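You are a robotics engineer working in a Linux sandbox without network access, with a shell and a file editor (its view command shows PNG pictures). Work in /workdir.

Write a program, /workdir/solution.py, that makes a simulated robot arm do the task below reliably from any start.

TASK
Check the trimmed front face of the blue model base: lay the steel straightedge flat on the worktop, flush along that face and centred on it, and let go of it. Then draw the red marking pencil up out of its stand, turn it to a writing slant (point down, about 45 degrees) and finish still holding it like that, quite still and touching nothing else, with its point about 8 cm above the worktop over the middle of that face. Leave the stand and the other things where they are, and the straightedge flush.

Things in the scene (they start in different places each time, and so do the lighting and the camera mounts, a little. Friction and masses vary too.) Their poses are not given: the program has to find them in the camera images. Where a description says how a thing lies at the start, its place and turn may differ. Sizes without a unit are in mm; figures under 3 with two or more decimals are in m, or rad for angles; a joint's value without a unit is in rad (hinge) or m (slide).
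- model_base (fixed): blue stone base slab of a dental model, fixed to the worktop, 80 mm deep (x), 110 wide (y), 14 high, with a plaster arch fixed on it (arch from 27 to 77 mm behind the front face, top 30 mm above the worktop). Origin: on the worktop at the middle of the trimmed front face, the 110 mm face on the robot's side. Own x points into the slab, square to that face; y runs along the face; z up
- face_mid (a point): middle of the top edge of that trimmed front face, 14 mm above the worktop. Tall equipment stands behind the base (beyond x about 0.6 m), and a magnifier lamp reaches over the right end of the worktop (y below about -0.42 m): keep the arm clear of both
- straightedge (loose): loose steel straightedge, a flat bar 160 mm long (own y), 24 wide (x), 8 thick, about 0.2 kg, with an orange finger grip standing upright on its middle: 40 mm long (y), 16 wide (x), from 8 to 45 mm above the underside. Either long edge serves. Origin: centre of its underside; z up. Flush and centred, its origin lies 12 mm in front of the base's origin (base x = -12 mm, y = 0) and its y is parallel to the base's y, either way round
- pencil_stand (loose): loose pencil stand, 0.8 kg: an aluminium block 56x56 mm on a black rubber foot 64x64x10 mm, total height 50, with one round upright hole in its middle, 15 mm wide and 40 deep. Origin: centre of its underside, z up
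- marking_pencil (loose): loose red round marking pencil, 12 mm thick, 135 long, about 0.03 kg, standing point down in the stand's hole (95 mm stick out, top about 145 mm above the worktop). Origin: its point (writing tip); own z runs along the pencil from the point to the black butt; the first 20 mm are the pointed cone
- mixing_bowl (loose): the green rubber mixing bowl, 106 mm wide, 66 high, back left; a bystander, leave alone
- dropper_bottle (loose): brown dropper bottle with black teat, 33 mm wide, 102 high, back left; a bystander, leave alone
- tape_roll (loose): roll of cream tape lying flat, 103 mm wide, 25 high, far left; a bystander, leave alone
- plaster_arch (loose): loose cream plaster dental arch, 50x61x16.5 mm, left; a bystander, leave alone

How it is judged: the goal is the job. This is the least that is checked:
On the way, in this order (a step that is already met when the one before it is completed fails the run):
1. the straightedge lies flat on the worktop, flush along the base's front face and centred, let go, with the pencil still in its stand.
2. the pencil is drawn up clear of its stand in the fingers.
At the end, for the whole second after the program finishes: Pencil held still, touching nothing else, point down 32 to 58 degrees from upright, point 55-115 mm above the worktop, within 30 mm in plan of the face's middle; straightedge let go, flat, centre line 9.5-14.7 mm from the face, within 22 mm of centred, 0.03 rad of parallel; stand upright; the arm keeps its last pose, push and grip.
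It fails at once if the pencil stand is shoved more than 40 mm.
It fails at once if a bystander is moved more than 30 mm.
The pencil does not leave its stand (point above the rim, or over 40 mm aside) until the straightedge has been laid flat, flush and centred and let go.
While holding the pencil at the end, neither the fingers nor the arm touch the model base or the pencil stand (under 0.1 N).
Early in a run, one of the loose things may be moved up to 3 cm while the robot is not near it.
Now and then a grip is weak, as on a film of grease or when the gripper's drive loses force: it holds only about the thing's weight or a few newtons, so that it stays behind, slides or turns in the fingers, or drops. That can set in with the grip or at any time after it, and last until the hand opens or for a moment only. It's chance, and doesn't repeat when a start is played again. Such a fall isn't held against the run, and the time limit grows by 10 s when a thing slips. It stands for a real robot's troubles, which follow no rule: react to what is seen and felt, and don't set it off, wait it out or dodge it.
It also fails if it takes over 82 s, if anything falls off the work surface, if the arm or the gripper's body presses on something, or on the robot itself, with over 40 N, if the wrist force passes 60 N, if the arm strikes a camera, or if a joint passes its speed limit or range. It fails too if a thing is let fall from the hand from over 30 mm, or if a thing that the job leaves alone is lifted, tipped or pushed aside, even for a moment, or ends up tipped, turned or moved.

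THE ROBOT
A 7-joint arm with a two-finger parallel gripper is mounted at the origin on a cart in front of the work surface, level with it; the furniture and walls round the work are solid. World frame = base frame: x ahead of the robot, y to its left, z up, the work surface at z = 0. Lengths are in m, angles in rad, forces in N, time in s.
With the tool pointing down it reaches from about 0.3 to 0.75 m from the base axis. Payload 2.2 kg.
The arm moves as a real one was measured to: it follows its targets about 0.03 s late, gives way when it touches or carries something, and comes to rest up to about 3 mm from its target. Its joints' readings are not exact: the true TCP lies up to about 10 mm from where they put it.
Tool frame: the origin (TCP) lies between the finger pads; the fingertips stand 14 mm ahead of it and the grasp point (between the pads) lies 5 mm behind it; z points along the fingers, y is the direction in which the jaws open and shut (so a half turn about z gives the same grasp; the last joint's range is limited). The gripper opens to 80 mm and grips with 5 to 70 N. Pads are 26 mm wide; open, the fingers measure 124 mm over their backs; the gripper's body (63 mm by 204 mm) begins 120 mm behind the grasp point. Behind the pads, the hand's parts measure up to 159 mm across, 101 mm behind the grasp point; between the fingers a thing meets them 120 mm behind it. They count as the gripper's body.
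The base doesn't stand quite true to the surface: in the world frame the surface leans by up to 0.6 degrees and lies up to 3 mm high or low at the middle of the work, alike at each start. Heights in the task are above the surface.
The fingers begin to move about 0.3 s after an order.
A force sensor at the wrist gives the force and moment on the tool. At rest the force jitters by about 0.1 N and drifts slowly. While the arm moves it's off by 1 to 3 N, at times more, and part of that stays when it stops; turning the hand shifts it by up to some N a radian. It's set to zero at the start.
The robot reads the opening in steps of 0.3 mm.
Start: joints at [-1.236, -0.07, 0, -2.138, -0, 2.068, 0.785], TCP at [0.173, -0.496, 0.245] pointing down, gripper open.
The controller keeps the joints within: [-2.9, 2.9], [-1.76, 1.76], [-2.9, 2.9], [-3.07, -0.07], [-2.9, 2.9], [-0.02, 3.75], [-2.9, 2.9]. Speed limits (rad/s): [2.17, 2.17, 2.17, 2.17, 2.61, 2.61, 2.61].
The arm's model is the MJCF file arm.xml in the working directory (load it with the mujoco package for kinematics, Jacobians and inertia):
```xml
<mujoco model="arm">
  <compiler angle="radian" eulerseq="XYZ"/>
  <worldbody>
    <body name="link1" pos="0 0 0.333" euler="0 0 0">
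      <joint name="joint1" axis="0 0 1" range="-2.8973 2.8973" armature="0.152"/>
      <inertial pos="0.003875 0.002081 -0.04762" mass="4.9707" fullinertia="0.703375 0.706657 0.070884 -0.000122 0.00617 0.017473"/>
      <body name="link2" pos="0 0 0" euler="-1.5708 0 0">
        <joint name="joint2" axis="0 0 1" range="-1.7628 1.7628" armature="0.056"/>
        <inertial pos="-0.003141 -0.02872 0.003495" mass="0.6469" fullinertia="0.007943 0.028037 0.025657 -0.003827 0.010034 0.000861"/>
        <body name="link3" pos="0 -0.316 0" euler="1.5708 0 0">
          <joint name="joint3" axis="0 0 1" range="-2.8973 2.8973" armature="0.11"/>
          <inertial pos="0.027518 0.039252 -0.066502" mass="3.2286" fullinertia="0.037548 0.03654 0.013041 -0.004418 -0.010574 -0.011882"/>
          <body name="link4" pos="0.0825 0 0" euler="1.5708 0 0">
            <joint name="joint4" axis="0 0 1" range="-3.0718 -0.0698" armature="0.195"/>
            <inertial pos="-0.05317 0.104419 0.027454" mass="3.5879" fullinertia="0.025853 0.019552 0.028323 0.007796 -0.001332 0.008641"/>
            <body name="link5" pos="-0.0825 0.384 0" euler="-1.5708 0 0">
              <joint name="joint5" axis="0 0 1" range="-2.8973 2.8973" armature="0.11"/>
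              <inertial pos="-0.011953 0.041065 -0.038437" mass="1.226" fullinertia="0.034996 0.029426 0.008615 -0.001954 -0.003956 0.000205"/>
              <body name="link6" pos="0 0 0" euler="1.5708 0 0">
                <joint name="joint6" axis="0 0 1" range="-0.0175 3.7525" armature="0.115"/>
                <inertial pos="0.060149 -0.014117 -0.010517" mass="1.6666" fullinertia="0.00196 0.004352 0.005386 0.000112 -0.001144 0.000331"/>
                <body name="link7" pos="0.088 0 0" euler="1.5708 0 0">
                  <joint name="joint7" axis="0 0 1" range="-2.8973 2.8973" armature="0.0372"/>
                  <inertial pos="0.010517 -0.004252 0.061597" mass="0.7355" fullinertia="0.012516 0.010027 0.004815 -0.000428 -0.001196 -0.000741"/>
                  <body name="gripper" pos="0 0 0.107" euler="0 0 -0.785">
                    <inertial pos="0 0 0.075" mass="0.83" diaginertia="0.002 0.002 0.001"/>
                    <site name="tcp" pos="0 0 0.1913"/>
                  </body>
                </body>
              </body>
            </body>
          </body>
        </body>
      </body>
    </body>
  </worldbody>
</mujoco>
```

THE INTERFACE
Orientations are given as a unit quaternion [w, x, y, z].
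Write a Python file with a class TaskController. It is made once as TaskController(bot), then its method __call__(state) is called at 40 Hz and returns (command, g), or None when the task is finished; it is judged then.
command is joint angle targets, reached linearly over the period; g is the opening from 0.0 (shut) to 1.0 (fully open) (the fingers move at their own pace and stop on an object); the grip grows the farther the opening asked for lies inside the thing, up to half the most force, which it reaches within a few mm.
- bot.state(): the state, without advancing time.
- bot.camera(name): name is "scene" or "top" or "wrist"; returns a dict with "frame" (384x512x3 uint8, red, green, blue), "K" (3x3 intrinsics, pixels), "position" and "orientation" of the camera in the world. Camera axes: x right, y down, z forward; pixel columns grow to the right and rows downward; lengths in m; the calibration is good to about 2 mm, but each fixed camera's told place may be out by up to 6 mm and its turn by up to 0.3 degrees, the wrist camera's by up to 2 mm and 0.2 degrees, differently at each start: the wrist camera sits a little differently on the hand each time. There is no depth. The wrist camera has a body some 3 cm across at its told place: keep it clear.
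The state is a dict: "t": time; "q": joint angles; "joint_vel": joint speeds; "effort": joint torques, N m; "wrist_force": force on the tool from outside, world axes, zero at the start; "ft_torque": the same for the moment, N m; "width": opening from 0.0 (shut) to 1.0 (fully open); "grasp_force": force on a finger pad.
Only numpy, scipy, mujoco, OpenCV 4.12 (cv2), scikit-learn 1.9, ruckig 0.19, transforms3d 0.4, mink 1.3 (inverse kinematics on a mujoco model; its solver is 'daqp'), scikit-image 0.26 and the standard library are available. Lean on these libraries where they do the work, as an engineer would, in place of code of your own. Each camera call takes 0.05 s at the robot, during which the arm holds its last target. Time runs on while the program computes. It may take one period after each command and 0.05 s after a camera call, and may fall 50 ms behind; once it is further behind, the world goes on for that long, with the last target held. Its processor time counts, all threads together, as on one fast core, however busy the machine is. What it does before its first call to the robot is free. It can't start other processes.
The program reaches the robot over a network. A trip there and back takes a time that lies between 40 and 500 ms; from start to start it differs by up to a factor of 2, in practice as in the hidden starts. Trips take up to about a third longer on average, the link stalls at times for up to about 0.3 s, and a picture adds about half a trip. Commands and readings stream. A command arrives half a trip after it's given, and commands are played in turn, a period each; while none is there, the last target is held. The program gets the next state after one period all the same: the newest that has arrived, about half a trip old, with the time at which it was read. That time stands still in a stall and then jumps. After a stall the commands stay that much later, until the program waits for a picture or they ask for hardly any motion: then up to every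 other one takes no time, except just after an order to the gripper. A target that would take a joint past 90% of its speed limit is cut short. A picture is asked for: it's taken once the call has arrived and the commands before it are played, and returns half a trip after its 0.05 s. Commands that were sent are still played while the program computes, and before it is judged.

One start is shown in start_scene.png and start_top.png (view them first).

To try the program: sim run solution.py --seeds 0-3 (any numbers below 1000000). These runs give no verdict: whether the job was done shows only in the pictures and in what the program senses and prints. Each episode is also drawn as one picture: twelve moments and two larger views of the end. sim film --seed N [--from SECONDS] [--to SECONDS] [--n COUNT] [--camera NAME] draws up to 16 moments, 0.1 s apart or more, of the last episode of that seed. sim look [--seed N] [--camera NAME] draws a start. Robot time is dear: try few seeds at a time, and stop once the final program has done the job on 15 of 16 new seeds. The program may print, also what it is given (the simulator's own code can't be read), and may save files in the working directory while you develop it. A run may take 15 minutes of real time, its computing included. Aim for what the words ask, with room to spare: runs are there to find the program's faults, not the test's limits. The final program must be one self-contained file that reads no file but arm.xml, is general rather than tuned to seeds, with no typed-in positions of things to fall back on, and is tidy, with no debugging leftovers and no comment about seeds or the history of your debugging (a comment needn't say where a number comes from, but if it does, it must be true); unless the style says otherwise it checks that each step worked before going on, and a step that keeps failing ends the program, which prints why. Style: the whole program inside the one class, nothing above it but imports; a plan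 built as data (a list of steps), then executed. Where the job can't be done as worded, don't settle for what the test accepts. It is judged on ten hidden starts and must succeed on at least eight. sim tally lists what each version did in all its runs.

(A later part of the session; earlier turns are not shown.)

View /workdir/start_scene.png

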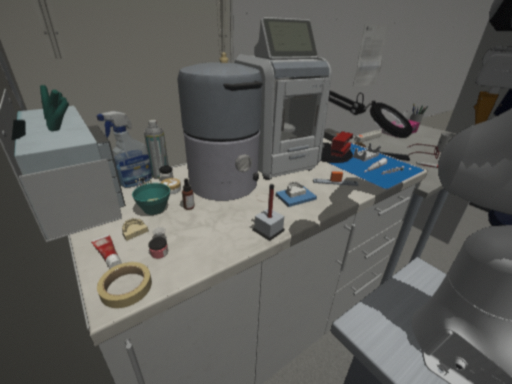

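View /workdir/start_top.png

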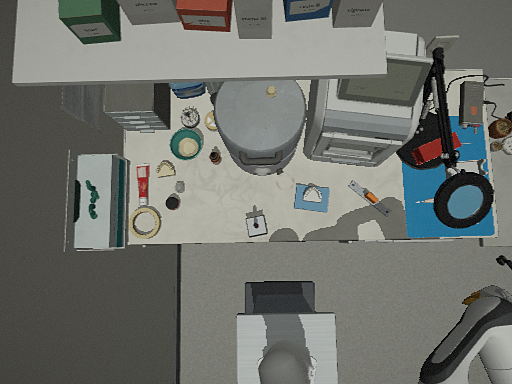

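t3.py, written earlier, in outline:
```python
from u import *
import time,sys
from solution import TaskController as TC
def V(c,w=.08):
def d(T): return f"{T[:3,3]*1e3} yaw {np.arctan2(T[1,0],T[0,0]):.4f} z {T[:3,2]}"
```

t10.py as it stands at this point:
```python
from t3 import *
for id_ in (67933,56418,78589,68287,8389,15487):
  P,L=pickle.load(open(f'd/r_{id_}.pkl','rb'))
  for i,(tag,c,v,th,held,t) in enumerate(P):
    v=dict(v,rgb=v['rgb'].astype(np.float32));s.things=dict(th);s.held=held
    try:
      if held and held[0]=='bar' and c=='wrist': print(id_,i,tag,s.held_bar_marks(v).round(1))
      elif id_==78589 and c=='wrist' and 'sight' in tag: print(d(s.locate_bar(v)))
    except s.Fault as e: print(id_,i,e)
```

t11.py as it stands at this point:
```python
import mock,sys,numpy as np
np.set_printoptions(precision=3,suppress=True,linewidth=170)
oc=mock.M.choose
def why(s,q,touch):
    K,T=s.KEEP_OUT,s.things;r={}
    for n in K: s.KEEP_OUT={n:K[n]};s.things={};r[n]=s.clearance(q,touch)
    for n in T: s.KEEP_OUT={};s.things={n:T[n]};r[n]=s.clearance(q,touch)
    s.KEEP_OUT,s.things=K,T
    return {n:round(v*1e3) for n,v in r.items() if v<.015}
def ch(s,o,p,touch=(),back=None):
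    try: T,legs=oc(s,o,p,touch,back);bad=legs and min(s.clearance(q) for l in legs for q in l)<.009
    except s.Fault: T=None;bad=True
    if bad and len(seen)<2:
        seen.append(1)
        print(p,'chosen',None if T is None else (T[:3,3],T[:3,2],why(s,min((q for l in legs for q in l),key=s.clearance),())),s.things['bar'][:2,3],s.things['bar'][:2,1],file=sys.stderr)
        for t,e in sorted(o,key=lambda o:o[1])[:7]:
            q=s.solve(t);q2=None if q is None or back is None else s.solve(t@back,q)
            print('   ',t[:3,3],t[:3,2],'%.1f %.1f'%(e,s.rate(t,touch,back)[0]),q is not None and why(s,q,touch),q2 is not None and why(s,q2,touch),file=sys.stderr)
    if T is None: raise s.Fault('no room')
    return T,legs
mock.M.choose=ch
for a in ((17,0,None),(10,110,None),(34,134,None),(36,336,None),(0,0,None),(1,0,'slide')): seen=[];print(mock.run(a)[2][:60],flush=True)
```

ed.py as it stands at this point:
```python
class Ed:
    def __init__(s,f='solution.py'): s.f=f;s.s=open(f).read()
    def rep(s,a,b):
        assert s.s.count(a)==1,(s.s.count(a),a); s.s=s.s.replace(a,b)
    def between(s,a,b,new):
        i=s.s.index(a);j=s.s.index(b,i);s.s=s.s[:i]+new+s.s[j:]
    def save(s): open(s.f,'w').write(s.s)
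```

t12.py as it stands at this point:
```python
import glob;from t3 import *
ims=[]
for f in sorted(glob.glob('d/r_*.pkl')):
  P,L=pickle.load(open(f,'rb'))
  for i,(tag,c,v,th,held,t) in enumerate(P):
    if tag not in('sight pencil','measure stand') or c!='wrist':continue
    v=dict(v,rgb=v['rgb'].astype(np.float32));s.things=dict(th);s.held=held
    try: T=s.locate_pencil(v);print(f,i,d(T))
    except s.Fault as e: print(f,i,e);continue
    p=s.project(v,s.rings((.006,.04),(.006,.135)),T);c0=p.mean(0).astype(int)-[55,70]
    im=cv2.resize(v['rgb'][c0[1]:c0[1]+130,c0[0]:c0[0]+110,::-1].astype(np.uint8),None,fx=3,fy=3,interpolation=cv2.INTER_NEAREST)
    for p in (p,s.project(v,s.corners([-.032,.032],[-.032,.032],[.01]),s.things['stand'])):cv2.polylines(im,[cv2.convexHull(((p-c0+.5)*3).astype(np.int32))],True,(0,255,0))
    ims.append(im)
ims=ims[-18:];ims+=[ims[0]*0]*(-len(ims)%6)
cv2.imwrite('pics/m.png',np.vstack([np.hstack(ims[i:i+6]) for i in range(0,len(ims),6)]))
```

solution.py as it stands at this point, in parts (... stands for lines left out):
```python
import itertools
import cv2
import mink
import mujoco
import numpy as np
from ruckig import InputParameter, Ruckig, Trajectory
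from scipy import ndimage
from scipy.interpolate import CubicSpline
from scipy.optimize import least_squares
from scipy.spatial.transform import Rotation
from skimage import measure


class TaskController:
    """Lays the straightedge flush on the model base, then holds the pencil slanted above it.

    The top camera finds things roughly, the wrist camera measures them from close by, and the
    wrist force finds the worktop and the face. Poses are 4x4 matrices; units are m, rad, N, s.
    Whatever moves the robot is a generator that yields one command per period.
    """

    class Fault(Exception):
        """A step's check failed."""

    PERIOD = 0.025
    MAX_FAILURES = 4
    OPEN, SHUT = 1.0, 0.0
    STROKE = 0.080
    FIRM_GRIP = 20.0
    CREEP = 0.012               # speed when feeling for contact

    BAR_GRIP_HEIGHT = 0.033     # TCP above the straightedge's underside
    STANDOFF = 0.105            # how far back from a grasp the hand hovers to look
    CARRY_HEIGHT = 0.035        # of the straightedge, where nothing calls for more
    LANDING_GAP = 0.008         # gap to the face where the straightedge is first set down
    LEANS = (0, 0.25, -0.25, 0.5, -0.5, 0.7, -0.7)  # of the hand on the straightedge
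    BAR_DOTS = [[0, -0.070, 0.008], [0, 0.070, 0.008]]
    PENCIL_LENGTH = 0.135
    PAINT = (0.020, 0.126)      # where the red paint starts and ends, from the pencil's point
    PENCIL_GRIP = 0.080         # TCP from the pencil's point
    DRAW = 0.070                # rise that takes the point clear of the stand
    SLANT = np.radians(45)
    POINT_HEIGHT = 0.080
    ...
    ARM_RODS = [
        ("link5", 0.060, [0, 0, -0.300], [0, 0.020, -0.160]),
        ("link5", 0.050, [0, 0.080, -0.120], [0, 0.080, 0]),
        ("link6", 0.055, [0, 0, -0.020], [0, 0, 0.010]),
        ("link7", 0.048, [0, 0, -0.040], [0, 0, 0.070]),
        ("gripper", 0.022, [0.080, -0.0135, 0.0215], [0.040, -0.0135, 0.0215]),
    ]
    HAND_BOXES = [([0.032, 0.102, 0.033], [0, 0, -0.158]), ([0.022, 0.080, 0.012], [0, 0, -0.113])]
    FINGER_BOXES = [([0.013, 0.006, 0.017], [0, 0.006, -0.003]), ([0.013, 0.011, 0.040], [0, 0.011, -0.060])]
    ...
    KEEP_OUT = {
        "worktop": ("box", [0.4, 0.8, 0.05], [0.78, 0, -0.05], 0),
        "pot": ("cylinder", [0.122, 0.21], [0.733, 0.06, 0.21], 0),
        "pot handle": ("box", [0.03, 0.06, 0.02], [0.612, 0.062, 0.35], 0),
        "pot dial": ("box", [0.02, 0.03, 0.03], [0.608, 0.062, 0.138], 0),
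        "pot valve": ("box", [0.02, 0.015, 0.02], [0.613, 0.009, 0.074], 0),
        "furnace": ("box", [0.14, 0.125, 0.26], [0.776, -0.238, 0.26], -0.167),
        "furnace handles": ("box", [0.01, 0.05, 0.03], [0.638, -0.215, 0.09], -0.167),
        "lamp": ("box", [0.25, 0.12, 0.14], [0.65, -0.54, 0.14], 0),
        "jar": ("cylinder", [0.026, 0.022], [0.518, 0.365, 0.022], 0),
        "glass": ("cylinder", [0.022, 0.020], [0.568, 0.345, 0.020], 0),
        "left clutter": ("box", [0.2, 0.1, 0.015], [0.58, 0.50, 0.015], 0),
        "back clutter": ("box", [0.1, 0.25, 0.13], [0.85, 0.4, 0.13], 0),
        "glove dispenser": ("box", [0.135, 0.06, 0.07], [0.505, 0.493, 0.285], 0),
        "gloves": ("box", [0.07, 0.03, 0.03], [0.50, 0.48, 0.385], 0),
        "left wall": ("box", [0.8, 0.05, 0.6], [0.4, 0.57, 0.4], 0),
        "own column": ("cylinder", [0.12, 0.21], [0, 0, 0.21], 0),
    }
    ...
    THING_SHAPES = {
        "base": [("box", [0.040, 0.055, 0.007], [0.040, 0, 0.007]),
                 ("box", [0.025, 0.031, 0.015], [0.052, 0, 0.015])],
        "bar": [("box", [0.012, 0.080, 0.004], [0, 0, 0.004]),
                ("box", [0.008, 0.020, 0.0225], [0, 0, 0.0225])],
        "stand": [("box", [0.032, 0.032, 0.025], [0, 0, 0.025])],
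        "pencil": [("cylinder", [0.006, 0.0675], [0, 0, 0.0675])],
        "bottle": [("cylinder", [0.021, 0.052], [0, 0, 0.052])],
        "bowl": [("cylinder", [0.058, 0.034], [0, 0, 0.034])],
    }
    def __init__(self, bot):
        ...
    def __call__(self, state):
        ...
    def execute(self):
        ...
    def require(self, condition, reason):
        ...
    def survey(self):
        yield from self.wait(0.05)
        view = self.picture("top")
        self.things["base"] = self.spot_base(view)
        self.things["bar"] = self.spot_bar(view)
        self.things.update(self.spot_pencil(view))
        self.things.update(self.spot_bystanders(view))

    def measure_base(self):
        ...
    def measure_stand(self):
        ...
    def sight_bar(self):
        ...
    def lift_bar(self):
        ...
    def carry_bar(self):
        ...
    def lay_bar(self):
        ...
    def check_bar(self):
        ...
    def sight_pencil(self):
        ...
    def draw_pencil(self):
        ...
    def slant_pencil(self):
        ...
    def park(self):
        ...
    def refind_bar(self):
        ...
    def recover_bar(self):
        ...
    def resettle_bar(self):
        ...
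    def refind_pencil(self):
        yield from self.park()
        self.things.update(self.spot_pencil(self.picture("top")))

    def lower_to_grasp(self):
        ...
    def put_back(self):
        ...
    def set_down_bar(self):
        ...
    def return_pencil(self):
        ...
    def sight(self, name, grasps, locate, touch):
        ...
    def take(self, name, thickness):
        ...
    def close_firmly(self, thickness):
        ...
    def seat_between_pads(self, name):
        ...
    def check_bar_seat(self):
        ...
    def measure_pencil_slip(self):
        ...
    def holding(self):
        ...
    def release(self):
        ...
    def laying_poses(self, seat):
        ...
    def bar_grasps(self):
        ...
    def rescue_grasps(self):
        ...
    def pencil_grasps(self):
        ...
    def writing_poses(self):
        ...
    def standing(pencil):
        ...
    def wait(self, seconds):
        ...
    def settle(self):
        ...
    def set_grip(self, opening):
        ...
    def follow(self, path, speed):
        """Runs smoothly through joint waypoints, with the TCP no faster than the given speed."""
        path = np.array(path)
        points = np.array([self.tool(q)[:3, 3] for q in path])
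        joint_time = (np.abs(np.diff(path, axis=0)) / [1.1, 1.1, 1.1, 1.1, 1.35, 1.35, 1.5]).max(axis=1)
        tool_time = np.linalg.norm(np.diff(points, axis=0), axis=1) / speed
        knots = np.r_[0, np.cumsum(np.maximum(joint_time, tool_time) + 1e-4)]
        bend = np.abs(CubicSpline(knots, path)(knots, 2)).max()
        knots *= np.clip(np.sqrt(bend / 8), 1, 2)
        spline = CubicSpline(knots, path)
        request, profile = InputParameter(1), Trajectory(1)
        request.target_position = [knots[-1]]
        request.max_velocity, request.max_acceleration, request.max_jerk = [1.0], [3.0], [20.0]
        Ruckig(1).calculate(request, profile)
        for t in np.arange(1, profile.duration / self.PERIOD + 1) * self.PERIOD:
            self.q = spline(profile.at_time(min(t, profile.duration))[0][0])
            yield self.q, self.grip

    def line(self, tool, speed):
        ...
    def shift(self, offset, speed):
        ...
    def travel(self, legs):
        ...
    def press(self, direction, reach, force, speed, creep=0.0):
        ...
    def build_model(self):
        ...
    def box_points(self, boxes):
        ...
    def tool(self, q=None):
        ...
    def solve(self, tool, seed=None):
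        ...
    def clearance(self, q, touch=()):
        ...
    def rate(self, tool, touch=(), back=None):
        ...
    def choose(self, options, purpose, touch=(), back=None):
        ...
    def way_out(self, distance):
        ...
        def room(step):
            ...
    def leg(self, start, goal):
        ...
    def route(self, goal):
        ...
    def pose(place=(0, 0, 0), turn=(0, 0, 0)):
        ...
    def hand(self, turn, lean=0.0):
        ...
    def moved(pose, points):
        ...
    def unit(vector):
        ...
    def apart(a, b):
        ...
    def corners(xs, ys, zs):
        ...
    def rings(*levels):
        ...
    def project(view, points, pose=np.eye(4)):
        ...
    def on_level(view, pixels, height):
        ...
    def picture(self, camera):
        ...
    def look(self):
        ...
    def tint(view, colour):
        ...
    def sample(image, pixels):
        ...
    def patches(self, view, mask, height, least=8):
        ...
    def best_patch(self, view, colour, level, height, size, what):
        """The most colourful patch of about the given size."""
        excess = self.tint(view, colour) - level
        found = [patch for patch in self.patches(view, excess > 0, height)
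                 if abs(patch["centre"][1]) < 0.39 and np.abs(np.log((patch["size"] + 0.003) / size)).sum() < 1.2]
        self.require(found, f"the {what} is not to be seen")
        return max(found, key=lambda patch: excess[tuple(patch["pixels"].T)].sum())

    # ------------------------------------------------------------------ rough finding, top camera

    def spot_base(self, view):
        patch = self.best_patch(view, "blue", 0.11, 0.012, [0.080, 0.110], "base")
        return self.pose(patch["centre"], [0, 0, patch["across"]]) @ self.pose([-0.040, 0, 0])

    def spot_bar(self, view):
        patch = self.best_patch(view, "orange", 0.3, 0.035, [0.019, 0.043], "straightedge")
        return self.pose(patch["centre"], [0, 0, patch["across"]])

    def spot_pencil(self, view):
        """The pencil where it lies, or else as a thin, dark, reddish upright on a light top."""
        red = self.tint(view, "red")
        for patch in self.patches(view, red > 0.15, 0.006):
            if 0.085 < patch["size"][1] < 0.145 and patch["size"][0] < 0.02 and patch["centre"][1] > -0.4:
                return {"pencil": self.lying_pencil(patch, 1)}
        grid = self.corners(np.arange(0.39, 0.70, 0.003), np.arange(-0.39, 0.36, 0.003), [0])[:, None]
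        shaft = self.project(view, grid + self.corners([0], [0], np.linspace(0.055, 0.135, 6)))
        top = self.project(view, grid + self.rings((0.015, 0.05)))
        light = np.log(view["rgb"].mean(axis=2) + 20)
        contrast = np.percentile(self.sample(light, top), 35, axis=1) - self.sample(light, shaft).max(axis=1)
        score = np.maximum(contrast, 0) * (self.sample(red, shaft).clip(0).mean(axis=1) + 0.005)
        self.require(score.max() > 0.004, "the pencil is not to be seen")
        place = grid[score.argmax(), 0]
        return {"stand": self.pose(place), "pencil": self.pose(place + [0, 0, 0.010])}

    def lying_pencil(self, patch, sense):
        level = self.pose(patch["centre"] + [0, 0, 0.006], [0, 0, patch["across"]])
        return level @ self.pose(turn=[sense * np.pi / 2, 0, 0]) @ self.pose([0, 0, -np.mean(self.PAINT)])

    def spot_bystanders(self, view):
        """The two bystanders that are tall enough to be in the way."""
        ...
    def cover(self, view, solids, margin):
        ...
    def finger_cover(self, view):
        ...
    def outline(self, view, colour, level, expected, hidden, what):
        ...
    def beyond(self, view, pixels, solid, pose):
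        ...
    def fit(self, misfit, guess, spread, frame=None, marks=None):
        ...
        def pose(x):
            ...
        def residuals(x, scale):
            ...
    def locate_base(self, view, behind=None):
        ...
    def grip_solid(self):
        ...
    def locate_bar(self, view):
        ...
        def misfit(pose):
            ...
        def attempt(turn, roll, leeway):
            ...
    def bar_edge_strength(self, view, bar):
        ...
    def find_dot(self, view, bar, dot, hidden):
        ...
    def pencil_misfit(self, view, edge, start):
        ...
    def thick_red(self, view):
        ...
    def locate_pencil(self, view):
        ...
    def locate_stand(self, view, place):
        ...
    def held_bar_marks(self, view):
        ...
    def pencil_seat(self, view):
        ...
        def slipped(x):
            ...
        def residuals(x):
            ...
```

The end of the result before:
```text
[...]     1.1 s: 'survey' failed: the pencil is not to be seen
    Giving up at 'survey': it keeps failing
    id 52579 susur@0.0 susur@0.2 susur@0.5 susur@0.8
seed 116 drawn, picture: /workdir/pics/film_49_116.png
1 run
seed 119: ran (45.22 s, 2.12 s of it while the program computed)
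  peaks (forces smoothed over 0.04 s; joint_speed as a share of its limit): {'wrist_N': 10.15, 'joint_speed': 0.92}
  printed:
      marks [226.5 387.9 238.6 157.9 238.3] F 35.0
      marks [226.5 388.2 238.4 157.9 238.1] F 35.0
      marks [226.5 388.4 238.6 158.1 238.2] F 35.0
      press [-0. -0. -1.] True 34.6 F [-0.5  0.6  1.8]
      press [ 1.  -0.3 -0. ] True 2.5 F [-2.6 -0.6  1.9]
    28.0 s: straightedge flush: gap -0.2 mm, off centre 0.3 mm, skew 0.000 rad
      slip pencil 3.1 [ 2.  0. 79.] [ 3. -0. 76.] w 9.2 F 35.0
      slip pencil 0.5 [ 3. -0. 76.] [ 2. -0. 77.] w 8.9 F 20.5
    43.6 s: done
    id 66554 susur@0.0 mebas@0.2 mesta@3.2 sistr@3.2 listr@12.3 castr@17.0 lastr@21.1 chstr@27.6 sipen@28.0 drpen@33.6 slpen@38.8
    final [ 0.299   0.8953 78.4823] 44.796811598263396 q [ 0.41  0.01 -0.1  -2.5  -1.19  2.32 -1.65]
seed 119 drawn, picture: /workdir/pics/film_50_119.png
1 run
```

```bash
cd /workdir && cat > t10.py <<'EOF'
from t3 import *
P,L=pickle.load(open('d/r_66554.pkl','rb'))
lim=np.array([2.17]*4+[2.61]*3)
t=np.array([l[1]['t'] for l in L]);v=np.array([l[1]['joint_vel'] for l in L])/lim;q=np.array([l[2] for l in L]);cv=np.diff(q,axis=0)/.025/lim
print('cmd max',np.abs(cv).max(0),'meas',np.abs(v).max(0))
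i,j=np.unravel_index(np.abs(v).argmax(),v.shape);print(i,j,L[i][0])
for k in range(i-28,i+8):print(k,'%.3f'%t[k],'%.2f %.2f'%(v[k,j],cv[k,j]),'%.3f %.3f'%(L[k][1]['q'][j],q[k,j]))
P,L=pickle.load(open('d/r_52579.pkl','rb'));top=P[0][2]
red=s.tint(dict(rgb=top['rgb'].astype(np.float32)),'red')
c=top['rgb'][185:225,300:345,::-1]
cv2.imwrite('pics/m.png',np.hstack([cv2.resize(top['rgb'][130:260,250:400,::-1],(690,600),interpolation=0),cv2.cvtColor(cv2.resize((red[130:260,250:400]*800).clip(0,255).astype(np.uint8),(690,600),interpolation=0),8)]))
EOF
python t10.py
```

View /workdir/pics/m.png

```text
cmd max [0.5066 0.4163 0.5127 0.4144 0.5204 0.3183 0.5889] meas [0.5228 0.4537 0.5037 0.4263 0.5321 0.336  0.8843]
42 6 measure base
14 0.658 -0.23 -0.45 0.745 0.640
15 0.675 -0.26 -0.49 0.735 0.611
16 0.708 -0.31 -0.52 0.710 0.579
17 0.733 -0.35 -0.54 0.689 0.545
18 0.758 -0.39 -0.56 0.665 0.509
19 0.783 -0.43 -0.57 0.638 0.473
20 0.808 -0.47 -0.57 0.609 0.435
21 0.833 -0.51 -0.57 0.577 0.398
22 0.858 -0.53 -0.57 0.543 0.361
23 0.883 -0.55 -0.57 0.508 0.323
24 0.908 -0.57 -0.57 0.472 0.286
25 0.925 -0.57 -0.57 0.447 0.248
26 0.958 -0.57 -0.57 0.397 0.211
27 0.983 -0.57 -0.57 0.360 0.173
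28 1.000 -0.57 -0.57 0.336 0.136
29 1.033 -0.57 -0.57 0.286 0.098
30 1.058 -0.58 -0.57 0.249 0.061
31 1.083 -0.58 -0.57 0.211 0.023
32 1.100 -0.58 -0.57 0.186 -0.014
33 1.100 -0.58 -0.57 0.186 -0.051
34 1.100 -0.58 -0.57 0.186 -0.089
35 1.100 -0.58 -0.57 0.186 -0.126
36 1.100 -0.58 -0.57 0.186 -0.164
37 1.225 0.20 -0.57 0.062 -0.201
38 1.258 0.14 -0.57 0.079 -0.239
39 1.275 0.05 -0.57 0.083 -0.276
40 1.308 -0.60 -0.57 0.061 -0.314
41 1.325 -0.84 -0.57 0.029 -0.351
42 1.358 -0.88 -0.57 -0.049 -0.388
43 1.383 -0.74 -0.57 -0.102 -0.426
44 1.408 -0.60 -0.57 -0.145 -0.463
45 1.433 -0.51 -0.57 -0.181 -0.501
46 1.458 -0.47 -0.57 -0.213 -0.538
47 1.483 -0.44 -0.57 -0.242 -0.576
48 1.508 -0.44 -0.57 -0.271 -0.613
49 1.533 -0.46 -0.57 -0.300 -0.650
```

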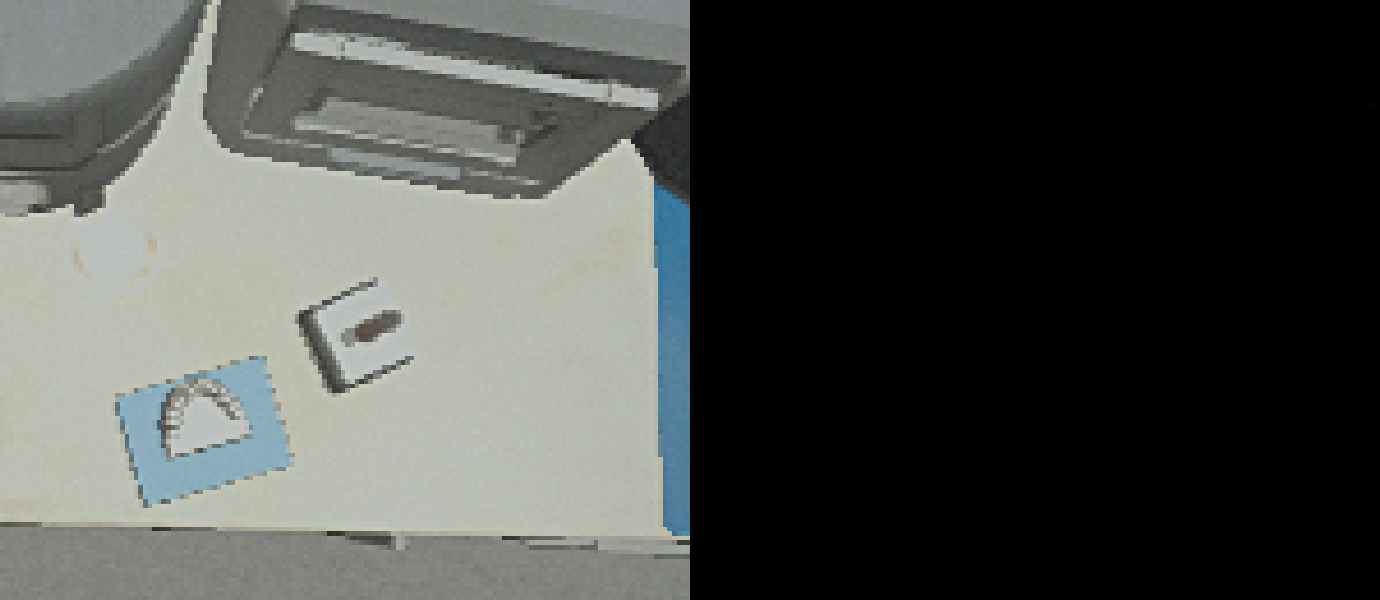

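```bash
cd /workdir && sim look --seed 116 --camera top; sim look --seed 116 --camera scene; ls -t pics | head -3; cat > t11.py <<'EOF'
import glob;from t3 import *
lim=np.array([2.17]*4+[2.61]*3)
for f in sorted(glob.glob('d/r_*.pkl')):
    P,L=pickle.load(open(f,'rb'))
    v=np.array([l[1]['joint_vel'] for l in L])/lim;q=np.array([l[2] for l in L]);cv=np.abs(np.diff(q,axis=0))/.025/lim
    from scipy import ndimage
    env=ndimage.maximum_filter1d(cv,25,axis=0,origin=12)
    r=np.where(env>.2,np.abs(v[1:])/np.maximum(env,1e-3),0).max(0)
    view=dict(P[0][2]);view['rgb']=view['rgb'].astype(np.float32)
    red=s.tint(view,'red')
    grid = s.corners(np.arange(0.39, 0.70, 0.003), np.arange(-0.39, 0.36, 0.003), [0])[:, None]
    shaft = s.project(view, grid + s.corners([0], [0], np.linspace(0.055, 0.135, 6)))
    top = s.project(view, grid + s.rings((0.015, 0.05)))
    light = np.log(view["rgb"].mean(axis=2) + 20)
    contrast = np.percentile(s.sample(light, top), 35, axis=1) - s.sample(light, shaft).max(axis=1)
    rr=s.sample(red, shaft).clip(0).mean(axis=1)
    score = np.maximum(contrast, 0) * (rr + 0.005);i=score.argmax()
    far=np.linalg.norm(grid[:,0]-grid[i,0],axis=1)>.04;k=(score*far).argmax()
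    print(f[4:-4],r.round(2),grid[i,0,:2],'%.3f c%.2f r%.3f'%(score[i],contrast[i],rr[i]),'| 2nd',grid[k,0,:2],'%.3f c%.2f r%.3f'%(score[k],contrast[k],rr[k]),s.sample(view['rgb'][...,0],shaft[i,2:3]),s.sample(view['rgb'][...,1],shaft[i,2:3]),s.sample(view['rgb'][...,2],shaft[i,2:3]))
EOF
python t11.py
```

```text
picture: /workdir/pics/look_43.png
picture: /workdir/pics/look_44.png
look_44.png
look_43.png
m.png
15487 [1.1  1.3  1.05 1.14 1.03 1.23 1.08] [ 0.54 -0.3 ] 0.522 c1.30 r0.396 | 2nd [0.522 0.33 ] 0.011 c0.32 r0.030 [69.9497] [11.7933] [7.5629]
36589 [1.17 1.35 0.   1.08 0.   1.15 1.12] [ 0.504 -0.267] 0.520 c1.68 r0.304 | 2nd [0.654 0.231] 0.009 c0.42 r0.017 [49.9089] [2.4357] [3.6052]
44880 [1.15 1.29 0.   1.11 1.03 1.23 1.08] [ 0.537 -0.219] 0.560 c1.19 r0.466 | 2nd [0.672 0.213] 0.007 c0.33 r0.016 [86.8808] [14.3041] [11.5001]
52579 [0. 0. 0. 0. 0. 0. 0.] [ 0.516 -0.177] 0.003 c0.66 r0.000 | 2nd [0.6   0.012] 0.003 c0.57 r0.000 [93.9319] [86.6783] [79.8746]
56418 [1.06 1.12 0.   1.07 0.   0.   1.02] [ 0.462 -0.318] 0.465 c0.83 r0.552 | 2nd [0.609 0.186] 0.009 c0.25 r0.030 [108.3661] [25.2133] [21.0051]
66554 [1.35 1.31 1.07 1.18 1.02 1.25 1.54] [0.528 0.189] 0.396 c1.41 r0.276 | 2nd [0.603 0.231] 0.009 c0.41 r0.018 [49.691] [8.8639] [7.0039]
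67933 [1.22 1.24 0.   1.16 1.02 1.22 1.1 ] [ 0.519 -0.324] 0.446 c1.65 r0.265 | 2nd [0.516 0.132] 0.009 c0.52 r0.013 [47.0654] [6.8059] [3.3332]
68287 [1.23 1.3  1.01 1.14 1.02 1.24 1.06] [0.447 0.15 ] 0.179 c1.06 r0.164 | 2nd [0.588 0.222] 0.010 c0.47 r0.017 [36.9504] [0.6432] [0.2037]
78249 [1.07 1.15 1.01 1.15 1.02 1.08 1.05] [ 0.528 -0.288] 0.470 c1.50 r0.308 | 2nd [0.606 0.21 ] 0.011 c0.30 r0.031 [56.5673] [11.4586] [6.4069]
78589 [1.39 1.2  1.09 1.2  1.02 1.22 1.14] [ 0.549 -0.345] 0.405 c1.59 r0.249 | 2nd [0.507 0.135] 0.010 c0.53 r0.014 [41.8811] [4.4986] [3.3969]
80242 [1.06 1.12 0.   1.08 1.   1.   1.01] [0.525 0.201] 0.352 c1.21 r0.286 | 2nd [0.522 0.339] 0.010 c0.30 r0.026 [58.4985] [5.1897] [0.]
8389 [1.13 1.18 0.98 1.08 1.03 1.12 1.09] [ 0.546 -0.255] 0.388 c1.50 r0.254 | 2nd [0.516 0.348] 0.004 c0.14 r0.024 [48.1038] [10.3647] [5.5598]
97950 [1.59 1.41 1.05 1.21 1.04 1.21 1.98] [0.591 0.219] 0.045 c1.01 r0.040 | 2nd [0.681 0.24 ] 0.004 c0.31 r0.006 [55.9473] [41.5117] [36.7673]
```

```bash
cd /workdir && cat > e_c.py <<'EOF'
from ed import Ed
e=Ed()
e.rep('[1.1, 1.1, 1.1, 1.1, 1.35, 1.35, 1.5]','self.JOINT_SPEEDS')
e.rep('''    CREEP = 0.012               # speed when feeling for contact
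''','''    CREEP = 0.012               # speed when feeling for contact
    JOINT_SPEEDS = (1.0, 1.0, 1.0, 1.0, 1.25, 1.25, 1.15)  # joints overshoot these on restarting after a stall
''')
e.rep('self.things.update(self.spot_pencil(view))','self.things.update(self.spot_pencil(view, self.picture("scene")))')
e.rep('self.spot_pencil(self.picture("top"))','self.spot_pencil(self.picture("top"), self.picture("scene"))')
e.rep('rough finding, top camera','rough finding, fixed cameras')
e.rep('The top camera finds things roughly','The fixed cameras find things roughly')
e.between('    def spot_pencil(self, view):','    def lying_pencil','''    def spot_pencil(self, view, side_view):
        """The pencil where it lies, or else as a thin, dark, red upright on a light top.

        Glare can wash out its colour in one view, so red counts in either.
        """
        red = self.tint(view, "red")
        for patch in self.patches(view, red > 0.15, 0.006):
            if 0.085 < patch["size"][1] < 0.145 and patch["size"][0] < 0.02 and patch["centre"][1] > -0.4:
                return {"pencil": self.lying_pencil(patch, 1)}
        grid = self.corners(np.arange(0.39, 0.70, 0.003), np.arange(-0.39, 0.36, 0.003), [0])[:, None]
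        upright = grid + self.corners([0], [0], np.linspace(0.055, 0.135, 6))
        shaft, top = self.project(view, upright), self.project(view, grid + self.rings((0.015, 0.05)))
        light = np.log(view["rgb"].mean(axis=2) + 20)
        contrast = np.percentile(self.sample(light, top), 35, axis=1) - self.sample(light, shaft).max(axis=1)
        side_red = cv2.dilate(self.tint(side_view, "red"), np.ones((9, 13)))
        redness = self.sample(red, shaft).clip(0).mean(axis=1)
        redness += 0.5 * self.sample(side_red, self.project(side_view, upright[:, :-1])).min(axis=1).clip(0, 0.3)
        score = np.maximum(contrast, 0) ** 2 * (redness + 0.005)
        self.require(score.max() > 0.004, "the pencil is not to be seen")
        place = grid[score.argmax(), 0]
        return {"stand": self.pose(place), "pencil": self.pose(place + [0, 0, 0.010])}

''')
e.save()
EOF
python e_c.py
cat > probe2.py <<'EOF'
import pickle,numpy as np
class TaskController:
    def __init__(s,bot): s.bot=bot
    def __call__(s,st):
        a,b=s.bot.camera('top'),s.bot.camera('scene');i=int(a['frame'].astype(int).sum()%100000)
        pickle.dump((a,b),open(f'd/pair_{i}.pkl','wb'));print(i)
EOF
sim run probe2.py --seeds 200-215 | grep -v -e peaks -e printed -e drawn | paste - - | head -20
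```

```text
seed 200: ran (1.65 s)	    21686
seed 201: ran (1.74 s)	    28422
seed 202: ran (1.7 s)	    28595
seed 203: ran (1.62 s)	    22110
seed 204: ran (1.7 s)	    41195
seed 205: ran (1.71 s)	    48875
seed 206: ran (1.74 s)	    4695
seed 207: ran (1.63 s)	    13779
seed 208: ran (1.63 s)	    78587
seed 209: ran (1.78 s)	    45748
seed 210: ran (1.68 s)	    19680
seed 211: ran (1.72 s)	    83327
seed 212: ran (1.66 s)	    66234
seed 213: ran (1.92 s)	    72448
seed 214: ran (1.65 s)	    73406
seed 215: ran (1.72 s)	    91722
16 run
```

```bash
cd /workdir && cat > t12.py <<'EOF'
import glob,sys;from t3 import *
pairs=[(f[7:-4],*map(V,pickle.load(open(f,'rb')))) for f in sorted(glob.glob('d/pair_*.pkl'))]
for i in (52579,36589):
    P,L=pickle.load(open(f'd/r_{i}.pkl','rb'));fl=lambda v:dict(v,rgb=v['rgb'].astype(np.float32));pairs.append((str(i),fl(P[0][2]),fl(P[-1][2])))
tiles=[]
for n,view,side in pairs:
    t0=time.time()
    s.things=dict(base=s.spot_base(view),bar=s.spot_bar(view));s.things.update(s.spot_pencil(view,side));s.things.update(s.spot_bystanders(view));dt=time.time()-t0
    red=s.tint(view,'red')
    grid = s.corners(np.arange(0.39, 0.70, 0.003), np.arange(-0.39, 0.36, 0.003), [0])[:, None]
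    up=grid + s.corners([0], [0], np.linspace(0.055, 0.135, 6))
    shaft = s.project(view, up);top = s.project(view, grid + s.rings((0.015, 0.05)))
    light = np.log(view["rgb"].mean(axis=2) + 20)
    c = np.percentile(s.sample(light, top), 35, axis=1) - s.sample(light, shaft).max(axis=1)
    rr=s.sample(red, shaft).clip(0).mean(axis=1)
    sr=s.sample(cv2.dilate(s.tint(side,'red'),np.ones((9,13))),s.project(side,up[:,:-1])).min(1).clip(0,.3)
    score = np.maximum(c, 0)**2 * (rr +.5*sr+ 0.005);i=score.argmax()
    far=np.linalg.norm(grid[:,0]-grid[i,0],axis=1)>.04;k=(score*far).argmax()
    print(n,'%.2fs'%dt,grid[i,0,:2],'%.3f c%.2f r%.2f s%.2f'%(score[i],c[i],rr[i],sr[i]),'| 2nd',grid[k,0,:2],'%.3f c%.2f r%.2f s%.2f'%(score[k],c[k],rr[k],sr[k]),[x for x in('bowl','bottle') if x not in s.things])
    im=cv2.resize(view['rgb'][125:255,150:430,::-1].astype(np.uint8),None,fx=1.7,fy=1.7)
    f=lambda p,T:tuple(((s.project(view,np.array(p),T)-[150,125]+.5)*1.7).astype(int))
    for m,T in s.things.items():
        if m in('base','bar'):cv2.line(im,f([0,-.08,0],T),f([0,.08,0],T),(0,0,255))
        elif m!='pencil':cv2.circle(im,f([0,0,.05],T),14,dict(stand=(255,0,255),bottle=(0,255,255),bowl=(255,0,0))[m],2)
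    tiles.append(im)
tiles+=[tiles[0]*0]*(-len(tiles)%4)
cv2.imwrite('pics/m.png',np.vstack([np.hstack(tiles[i:i+4]) for i in range(0,len(tiles),4)]))
EOF
OMP_NUM_THREADS=1 python t12.py
```

View /workdir/pics/m.png

```text
13779 0.18s [ 0.48  -0.348] 0.869 c1.68 r0.21 s0.19 | 2nd [0.66  0.261] 0.004 c0.37 r0.02 s0.00 []
19680 0.15s [ 0.534 -0.258] 1.227 c1.65 r0.30 s0.29 | 2nd [ 0.495 -0.237] 0.079 c0.94 r0.00 s0.17 []
21686 0.14s [0.552 0.228] 1.106 c1.70 r0.23 s0.30 | 2nd [ 0.657 -0.381] 0.029 c0.64 r0.00 s0.13 []
22110 0.13s [0.576 0.201] 0.780 c1.20 r0.39 s0.30 | 2nd [0.531 0.201] 0.017 c0.80 r0.00 s0.04 []
28422 0.13s [0.552 0.189] 1.002 c1.58 r0.25 s0.30 | 2nd [0.624 0.24 ] 0.010 c0.60 r0.02 s0.00 []
28595 0.13s [ 0.444 -0.303] 1.109 c1.77 r0.21 s0.28 | 2nd [ 0.414 -0.267] 0.264 c1.70 r0.00 s0.17 []
41195 0.12s [0.453 0.153] 0.930 c1.42 r0.31 s0.30 | 2nd [ 0.669 -0.375] 0.005 c0.99 r0.00 s0.00 []
45748 0.13s [ 0.495 -0.27 ] 0.289 c1.08 r0.09 s0.30 | 2nd [ 0.459 -0.249] 0.027 c0.51 r0.00 s0.20 []
4695 0.13s [ 0.51  -0.273] 0.259 c0.96 r0.13 s0.29 | 2nd [ 0.609 -0.372] 0.020 c0.36 r0.00 s0.30 []
48875 0.13s [0.453 0.258] 0.772 c1.43 r0.22 s0.30 | 2nd [ 0.66  -0.375] 0.015 c0.52 r0.00 s0.10 []
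66234 0.12s [ 0.459 -0.3  ] 0.171 c1.01 r0.08 s0.17 | 2nd [0.603 0.006] 0.003 c0.43 r0.00 s0.02 []
72448 0.13s [0.462 0.252] 0.198 c0.93 r0.08 s0.30 | 2nd [ 0.633 -0.387] 0.003 c0.15 r0.00 s0.26 []
73406 0.13s [ 0.522 -0.207] 0.113 c0.88 r0.02 s0.25 | 2nd [ 0.657 -0.381] 0.015 c0.36 r0.00 s0.22 []
78587 0.13s [ 0.444 -0.255] 0.984 c1.40 r0.36 s0.29 | 2nd [ 0.66  -0.375] 0.015 c0.78 r0.00 s0.04 []
83327 0.13s [0.432 0.111] 0.716 c1.21 r0.34 s0.27 | 2nd [ 0.657 -0.375] 0.027 c0.85 r0.00 s0.06 []
91722 0.12s [0.579 0.219] 0.899 c1.48 r0.26 s0.30 | 2nd [0.6   0.009] 0.013 c0.83 r0.00 s0.03 []
52579 0.13s [ 0.516 -0.177] 0.060 c0.66 r0.00 s0.27 | 2nd [ 0.657 -0.372] 0.004 c0.28 r0.00 s0.10 []
36589 0.13s [ 0.504 -0.267] 1.281 c1.68 r0.30 s0.29 | 2nd [0.654 0.231] 0.004 c0.42 r0.02 s0.00 []
```

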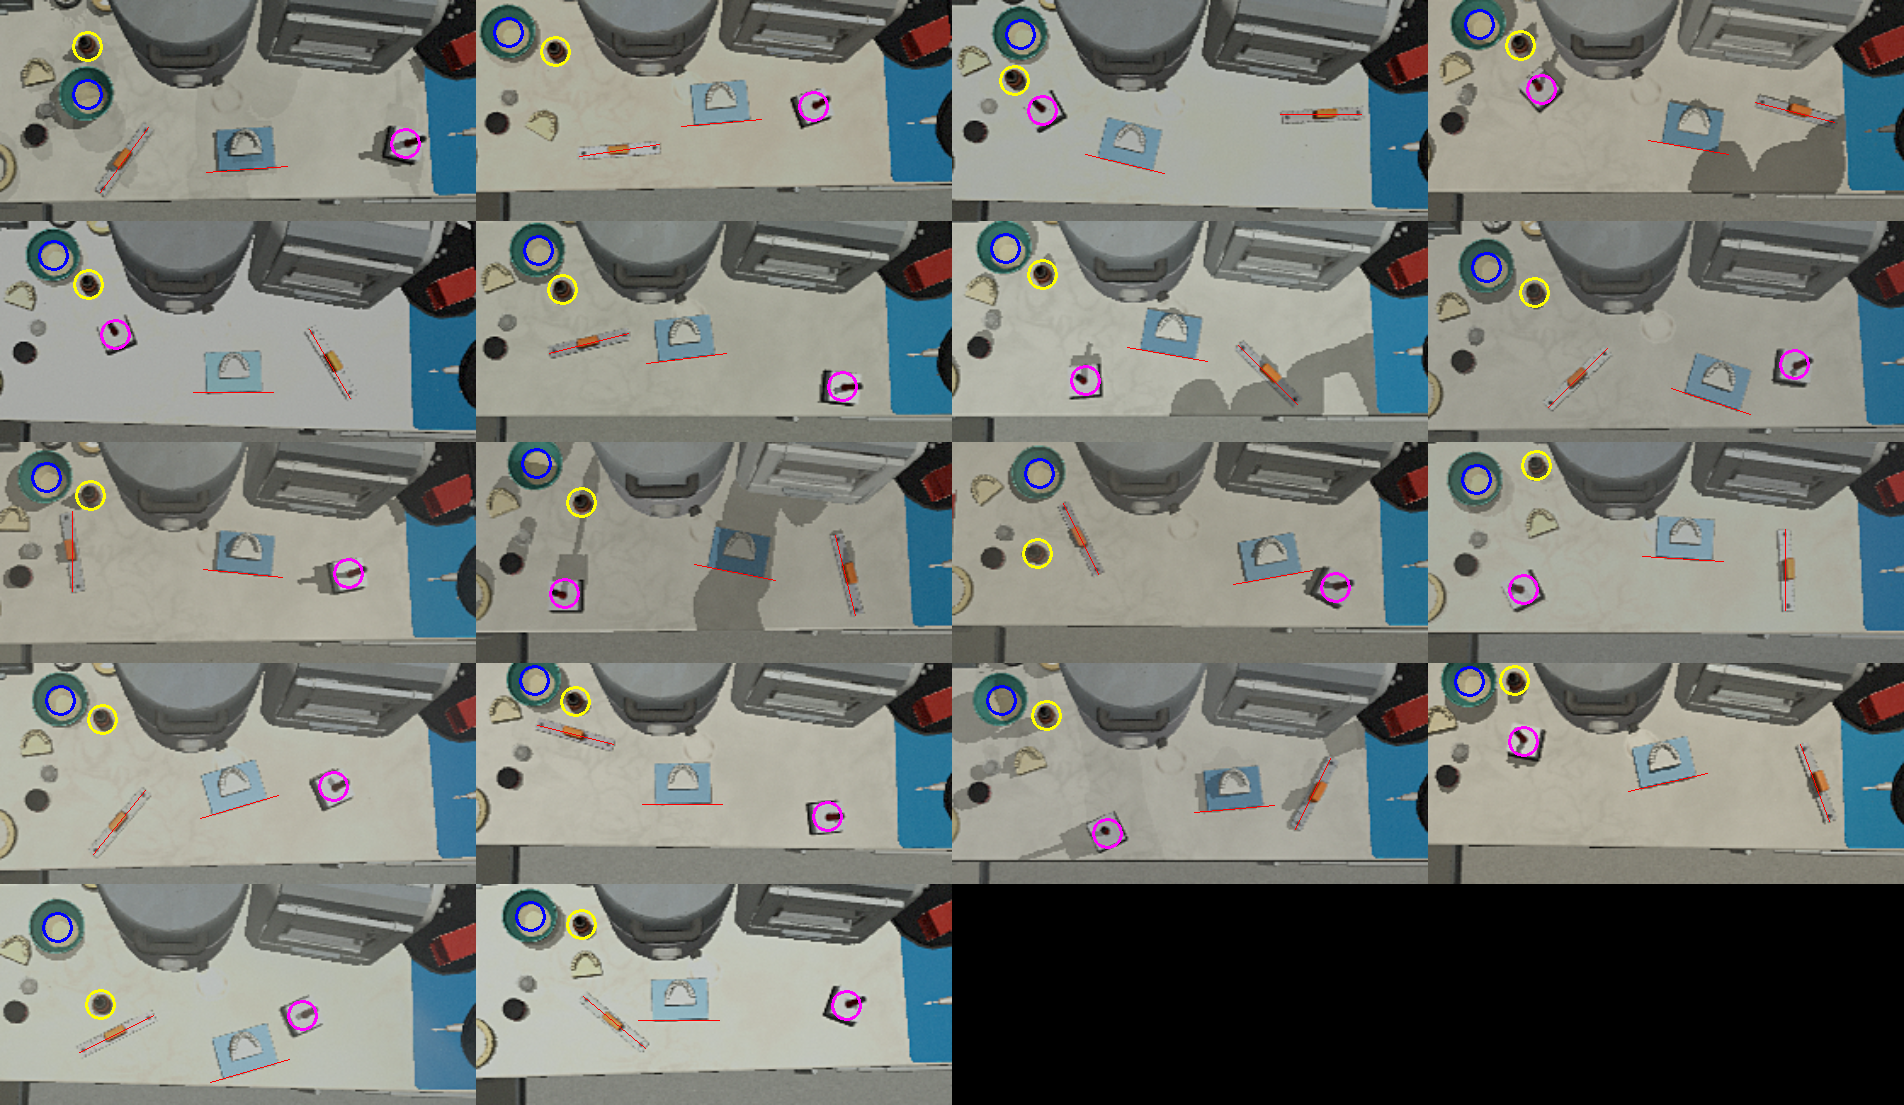

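```bash
cd /workdir && sed -i 's/score = np.maximum(contrast, 0) \*\* 2 \* (redness + 0.005)/score = contrast.clip(0, 0.8) ** 2 * (redness + 0.005)/' solution.py && sed -i 's/np.maximum(c, 0)\*\*2/c.clip(0,.8)**2/' t12.py && OMP_NUM_THREADS=1 python t12.py; grep -n "spot_pencil\|picture" mock.py; OMP_NUM_THREADS=1 OPENBLAS_NUM_THREADS=1 timeout 1500 python mock.py 2 | tail -5
```

```text
13779 0.15s [ 0.48  -0.348] 0.198 c1.68 r0.21 s0.19 | 2nd [0.66  0.261] 0.004 c0.37 r0.02 s0.00 []
19680 0.14s [ 0.534 -0.258] 0.288 c1.65 r0.30 s0.29 | 2nd [ 0.495 -0.237] 0.057 c0.94 r0.00 s0.17 []
21686 0.14s [0.552 0.225] 0.252 c1.10 r0.24 s0.30 | 2nd [ 0.657 -0.381] 0.029 c0.64 r0.00 s0.13 []
22110 0.13s [0.573 0.204] 0.381 c1.00 r0.44 s0.30 | 2nd [0.531 0.201] 0.017 c0.80 r0.00 s0.04 []
28422 0.12s [0.552 0.189] 0.258 c1.58 r0.25 s0.30 | 2nd [0.624 0.24 ] 0.010 c0.60 r0.02 s0.00 []
28595 0.13s [ 0.441 -0.3  ] 0.257 c1.57 r0.26 s0.28 | 2nd [ 0.414 -0.27 ] 0.062 c0.75 r0.00 s0.21 []
41195 0.12s [0.45  0.153] 0.366 c1.27 r0.42 s0.30 | 2nd [ 0.669 -0.375] 0.003 c0.99 r0.00 s0.00 []
45748 0.13s [ 0.492 -0.267] 0.176 c0.92 r0.12 s0.30 | 2nd [ 0.459 -0.243] 0.022 c0.55 r0.00 s0.14 []
4695 0.12s [ 0.51  -0.273] 0.179 c0.96 r0.13 s0.29 | 2nd [ 0.609 -0.372] 0.020 c0.36 r0.00 s0.30 []
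48875 0.13s [0.447 0.255] 0.339 c0.82 r0.37 s0.30 | 2nd [ 0.66  -0.375] 0.015 c0.52 r0.00 s0.10 []
66234 0.13s [ 0.459 -0.3  ] 0.107 c1.01 r0.08 s0.17 | 2nd [0.603 0.006] 0.003 c0.43 r0.00 s0.02 []
72448 0.14s [0.462 0.252] 0.148 c0.93 r0.08 s0.30 | 2nd [ 0.633 -0.387] 0.003 c0.15 r0.00 s0.26 []
73406 0.13s [ 0.516 -0.207] 0.107 c0.81 r0.04 s0.24 | 2nd [ 0.657 -0.381] 0.015 c0.36 r0.00 s0.22 []
78587 0.14s [ 0.441 -0.252] 0.330 c1.09 r0.36 s0.29 | 2nd [ 0.66  -0.375] 0.015 c0.78 r0.00 s0.04 []
83327 0.13s [0.432 0.111] 0.311 c1.21 r0.34 s0.27 | 2nd [ 0.657 -0.375] 0.024 c0.85 r0.00 s0.06 []
91722 0.14s [0.579 0.216] 0.308 c1.35 r0.33 s0.30 | 2nd [0.6   0.009] 0.012 c0.83 r0.00 s0.03 []
52579 0.13s [ 0.516 -0.177] 0.060 c0.66 r0.00 s0.27 | 2nd [ 0.657 -0.372] 0.004 c0.28 r0.00 s0.10 []
36589 0.14s [ 0.504 -0.267] 0.289 c1.68 r0.30 s0.29 | 2nd [0.654 0.231] 0.004 c0.42 r0.02 s0.00 []
6:    def picture(s,c): s.extra+=.25;return {'tool':s.tool()}
9:    def spot_pencil(s,v): return {k:(s.rough if s.state['t']<1 else s.true)[k] for k in('stand','pencil')}
multiprocessing.pool.RemoteTraceback: 
"""
Traceback (most recent call last):
  File "/workdir/mock.py", line 42, in run
    t0=time.process_time();o=m(dict(t=t,q=q,joint_vel=q*0,width=m.w,grasp_force=35.,wrist_force=np.zeros(3)));cpu+=max(0,time.process_time()-t0-.025)
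                             ~^^^^^^^^^^^^^^^^^^^^^^^^^^^^^^^^^^^^^^^^^^^^^^^^^^^^^^^^^^^^^^^^^^^^^^^^^^^^^^^
  File "/workdir/solution.py", line 122, in __call__
    return next(self.commands, None)
  File "/workdir/solution.py", line 131, in execute
    yield from action()
  File "/workdir/solution.py", line 158, in survey
    self.things.update(self.spot_pencil(view, self.picture("scene")))
                       ~~~~~~~~~~~~~~~~^^^^^^^^^^^^^^^^^^^^^^^^^^^^^
TypeError: M.spot_pencil() takes 2 positional arguments but 3 were given
"""

The above exception was the direct cause of the following exception:

Traceback (most recent call last):
  File "/workdir/mock.py", line 53, in <module>
    R=Pool(4).map(run,[(k,s and s*100+k,sys.argv[2] if len(sys.argv)>2 else None) for k in range(40) for s in range(int(sys.argv[1]))])
TypeError: M.spot_pencil() takes 2 positional arguments but 3 were given
```

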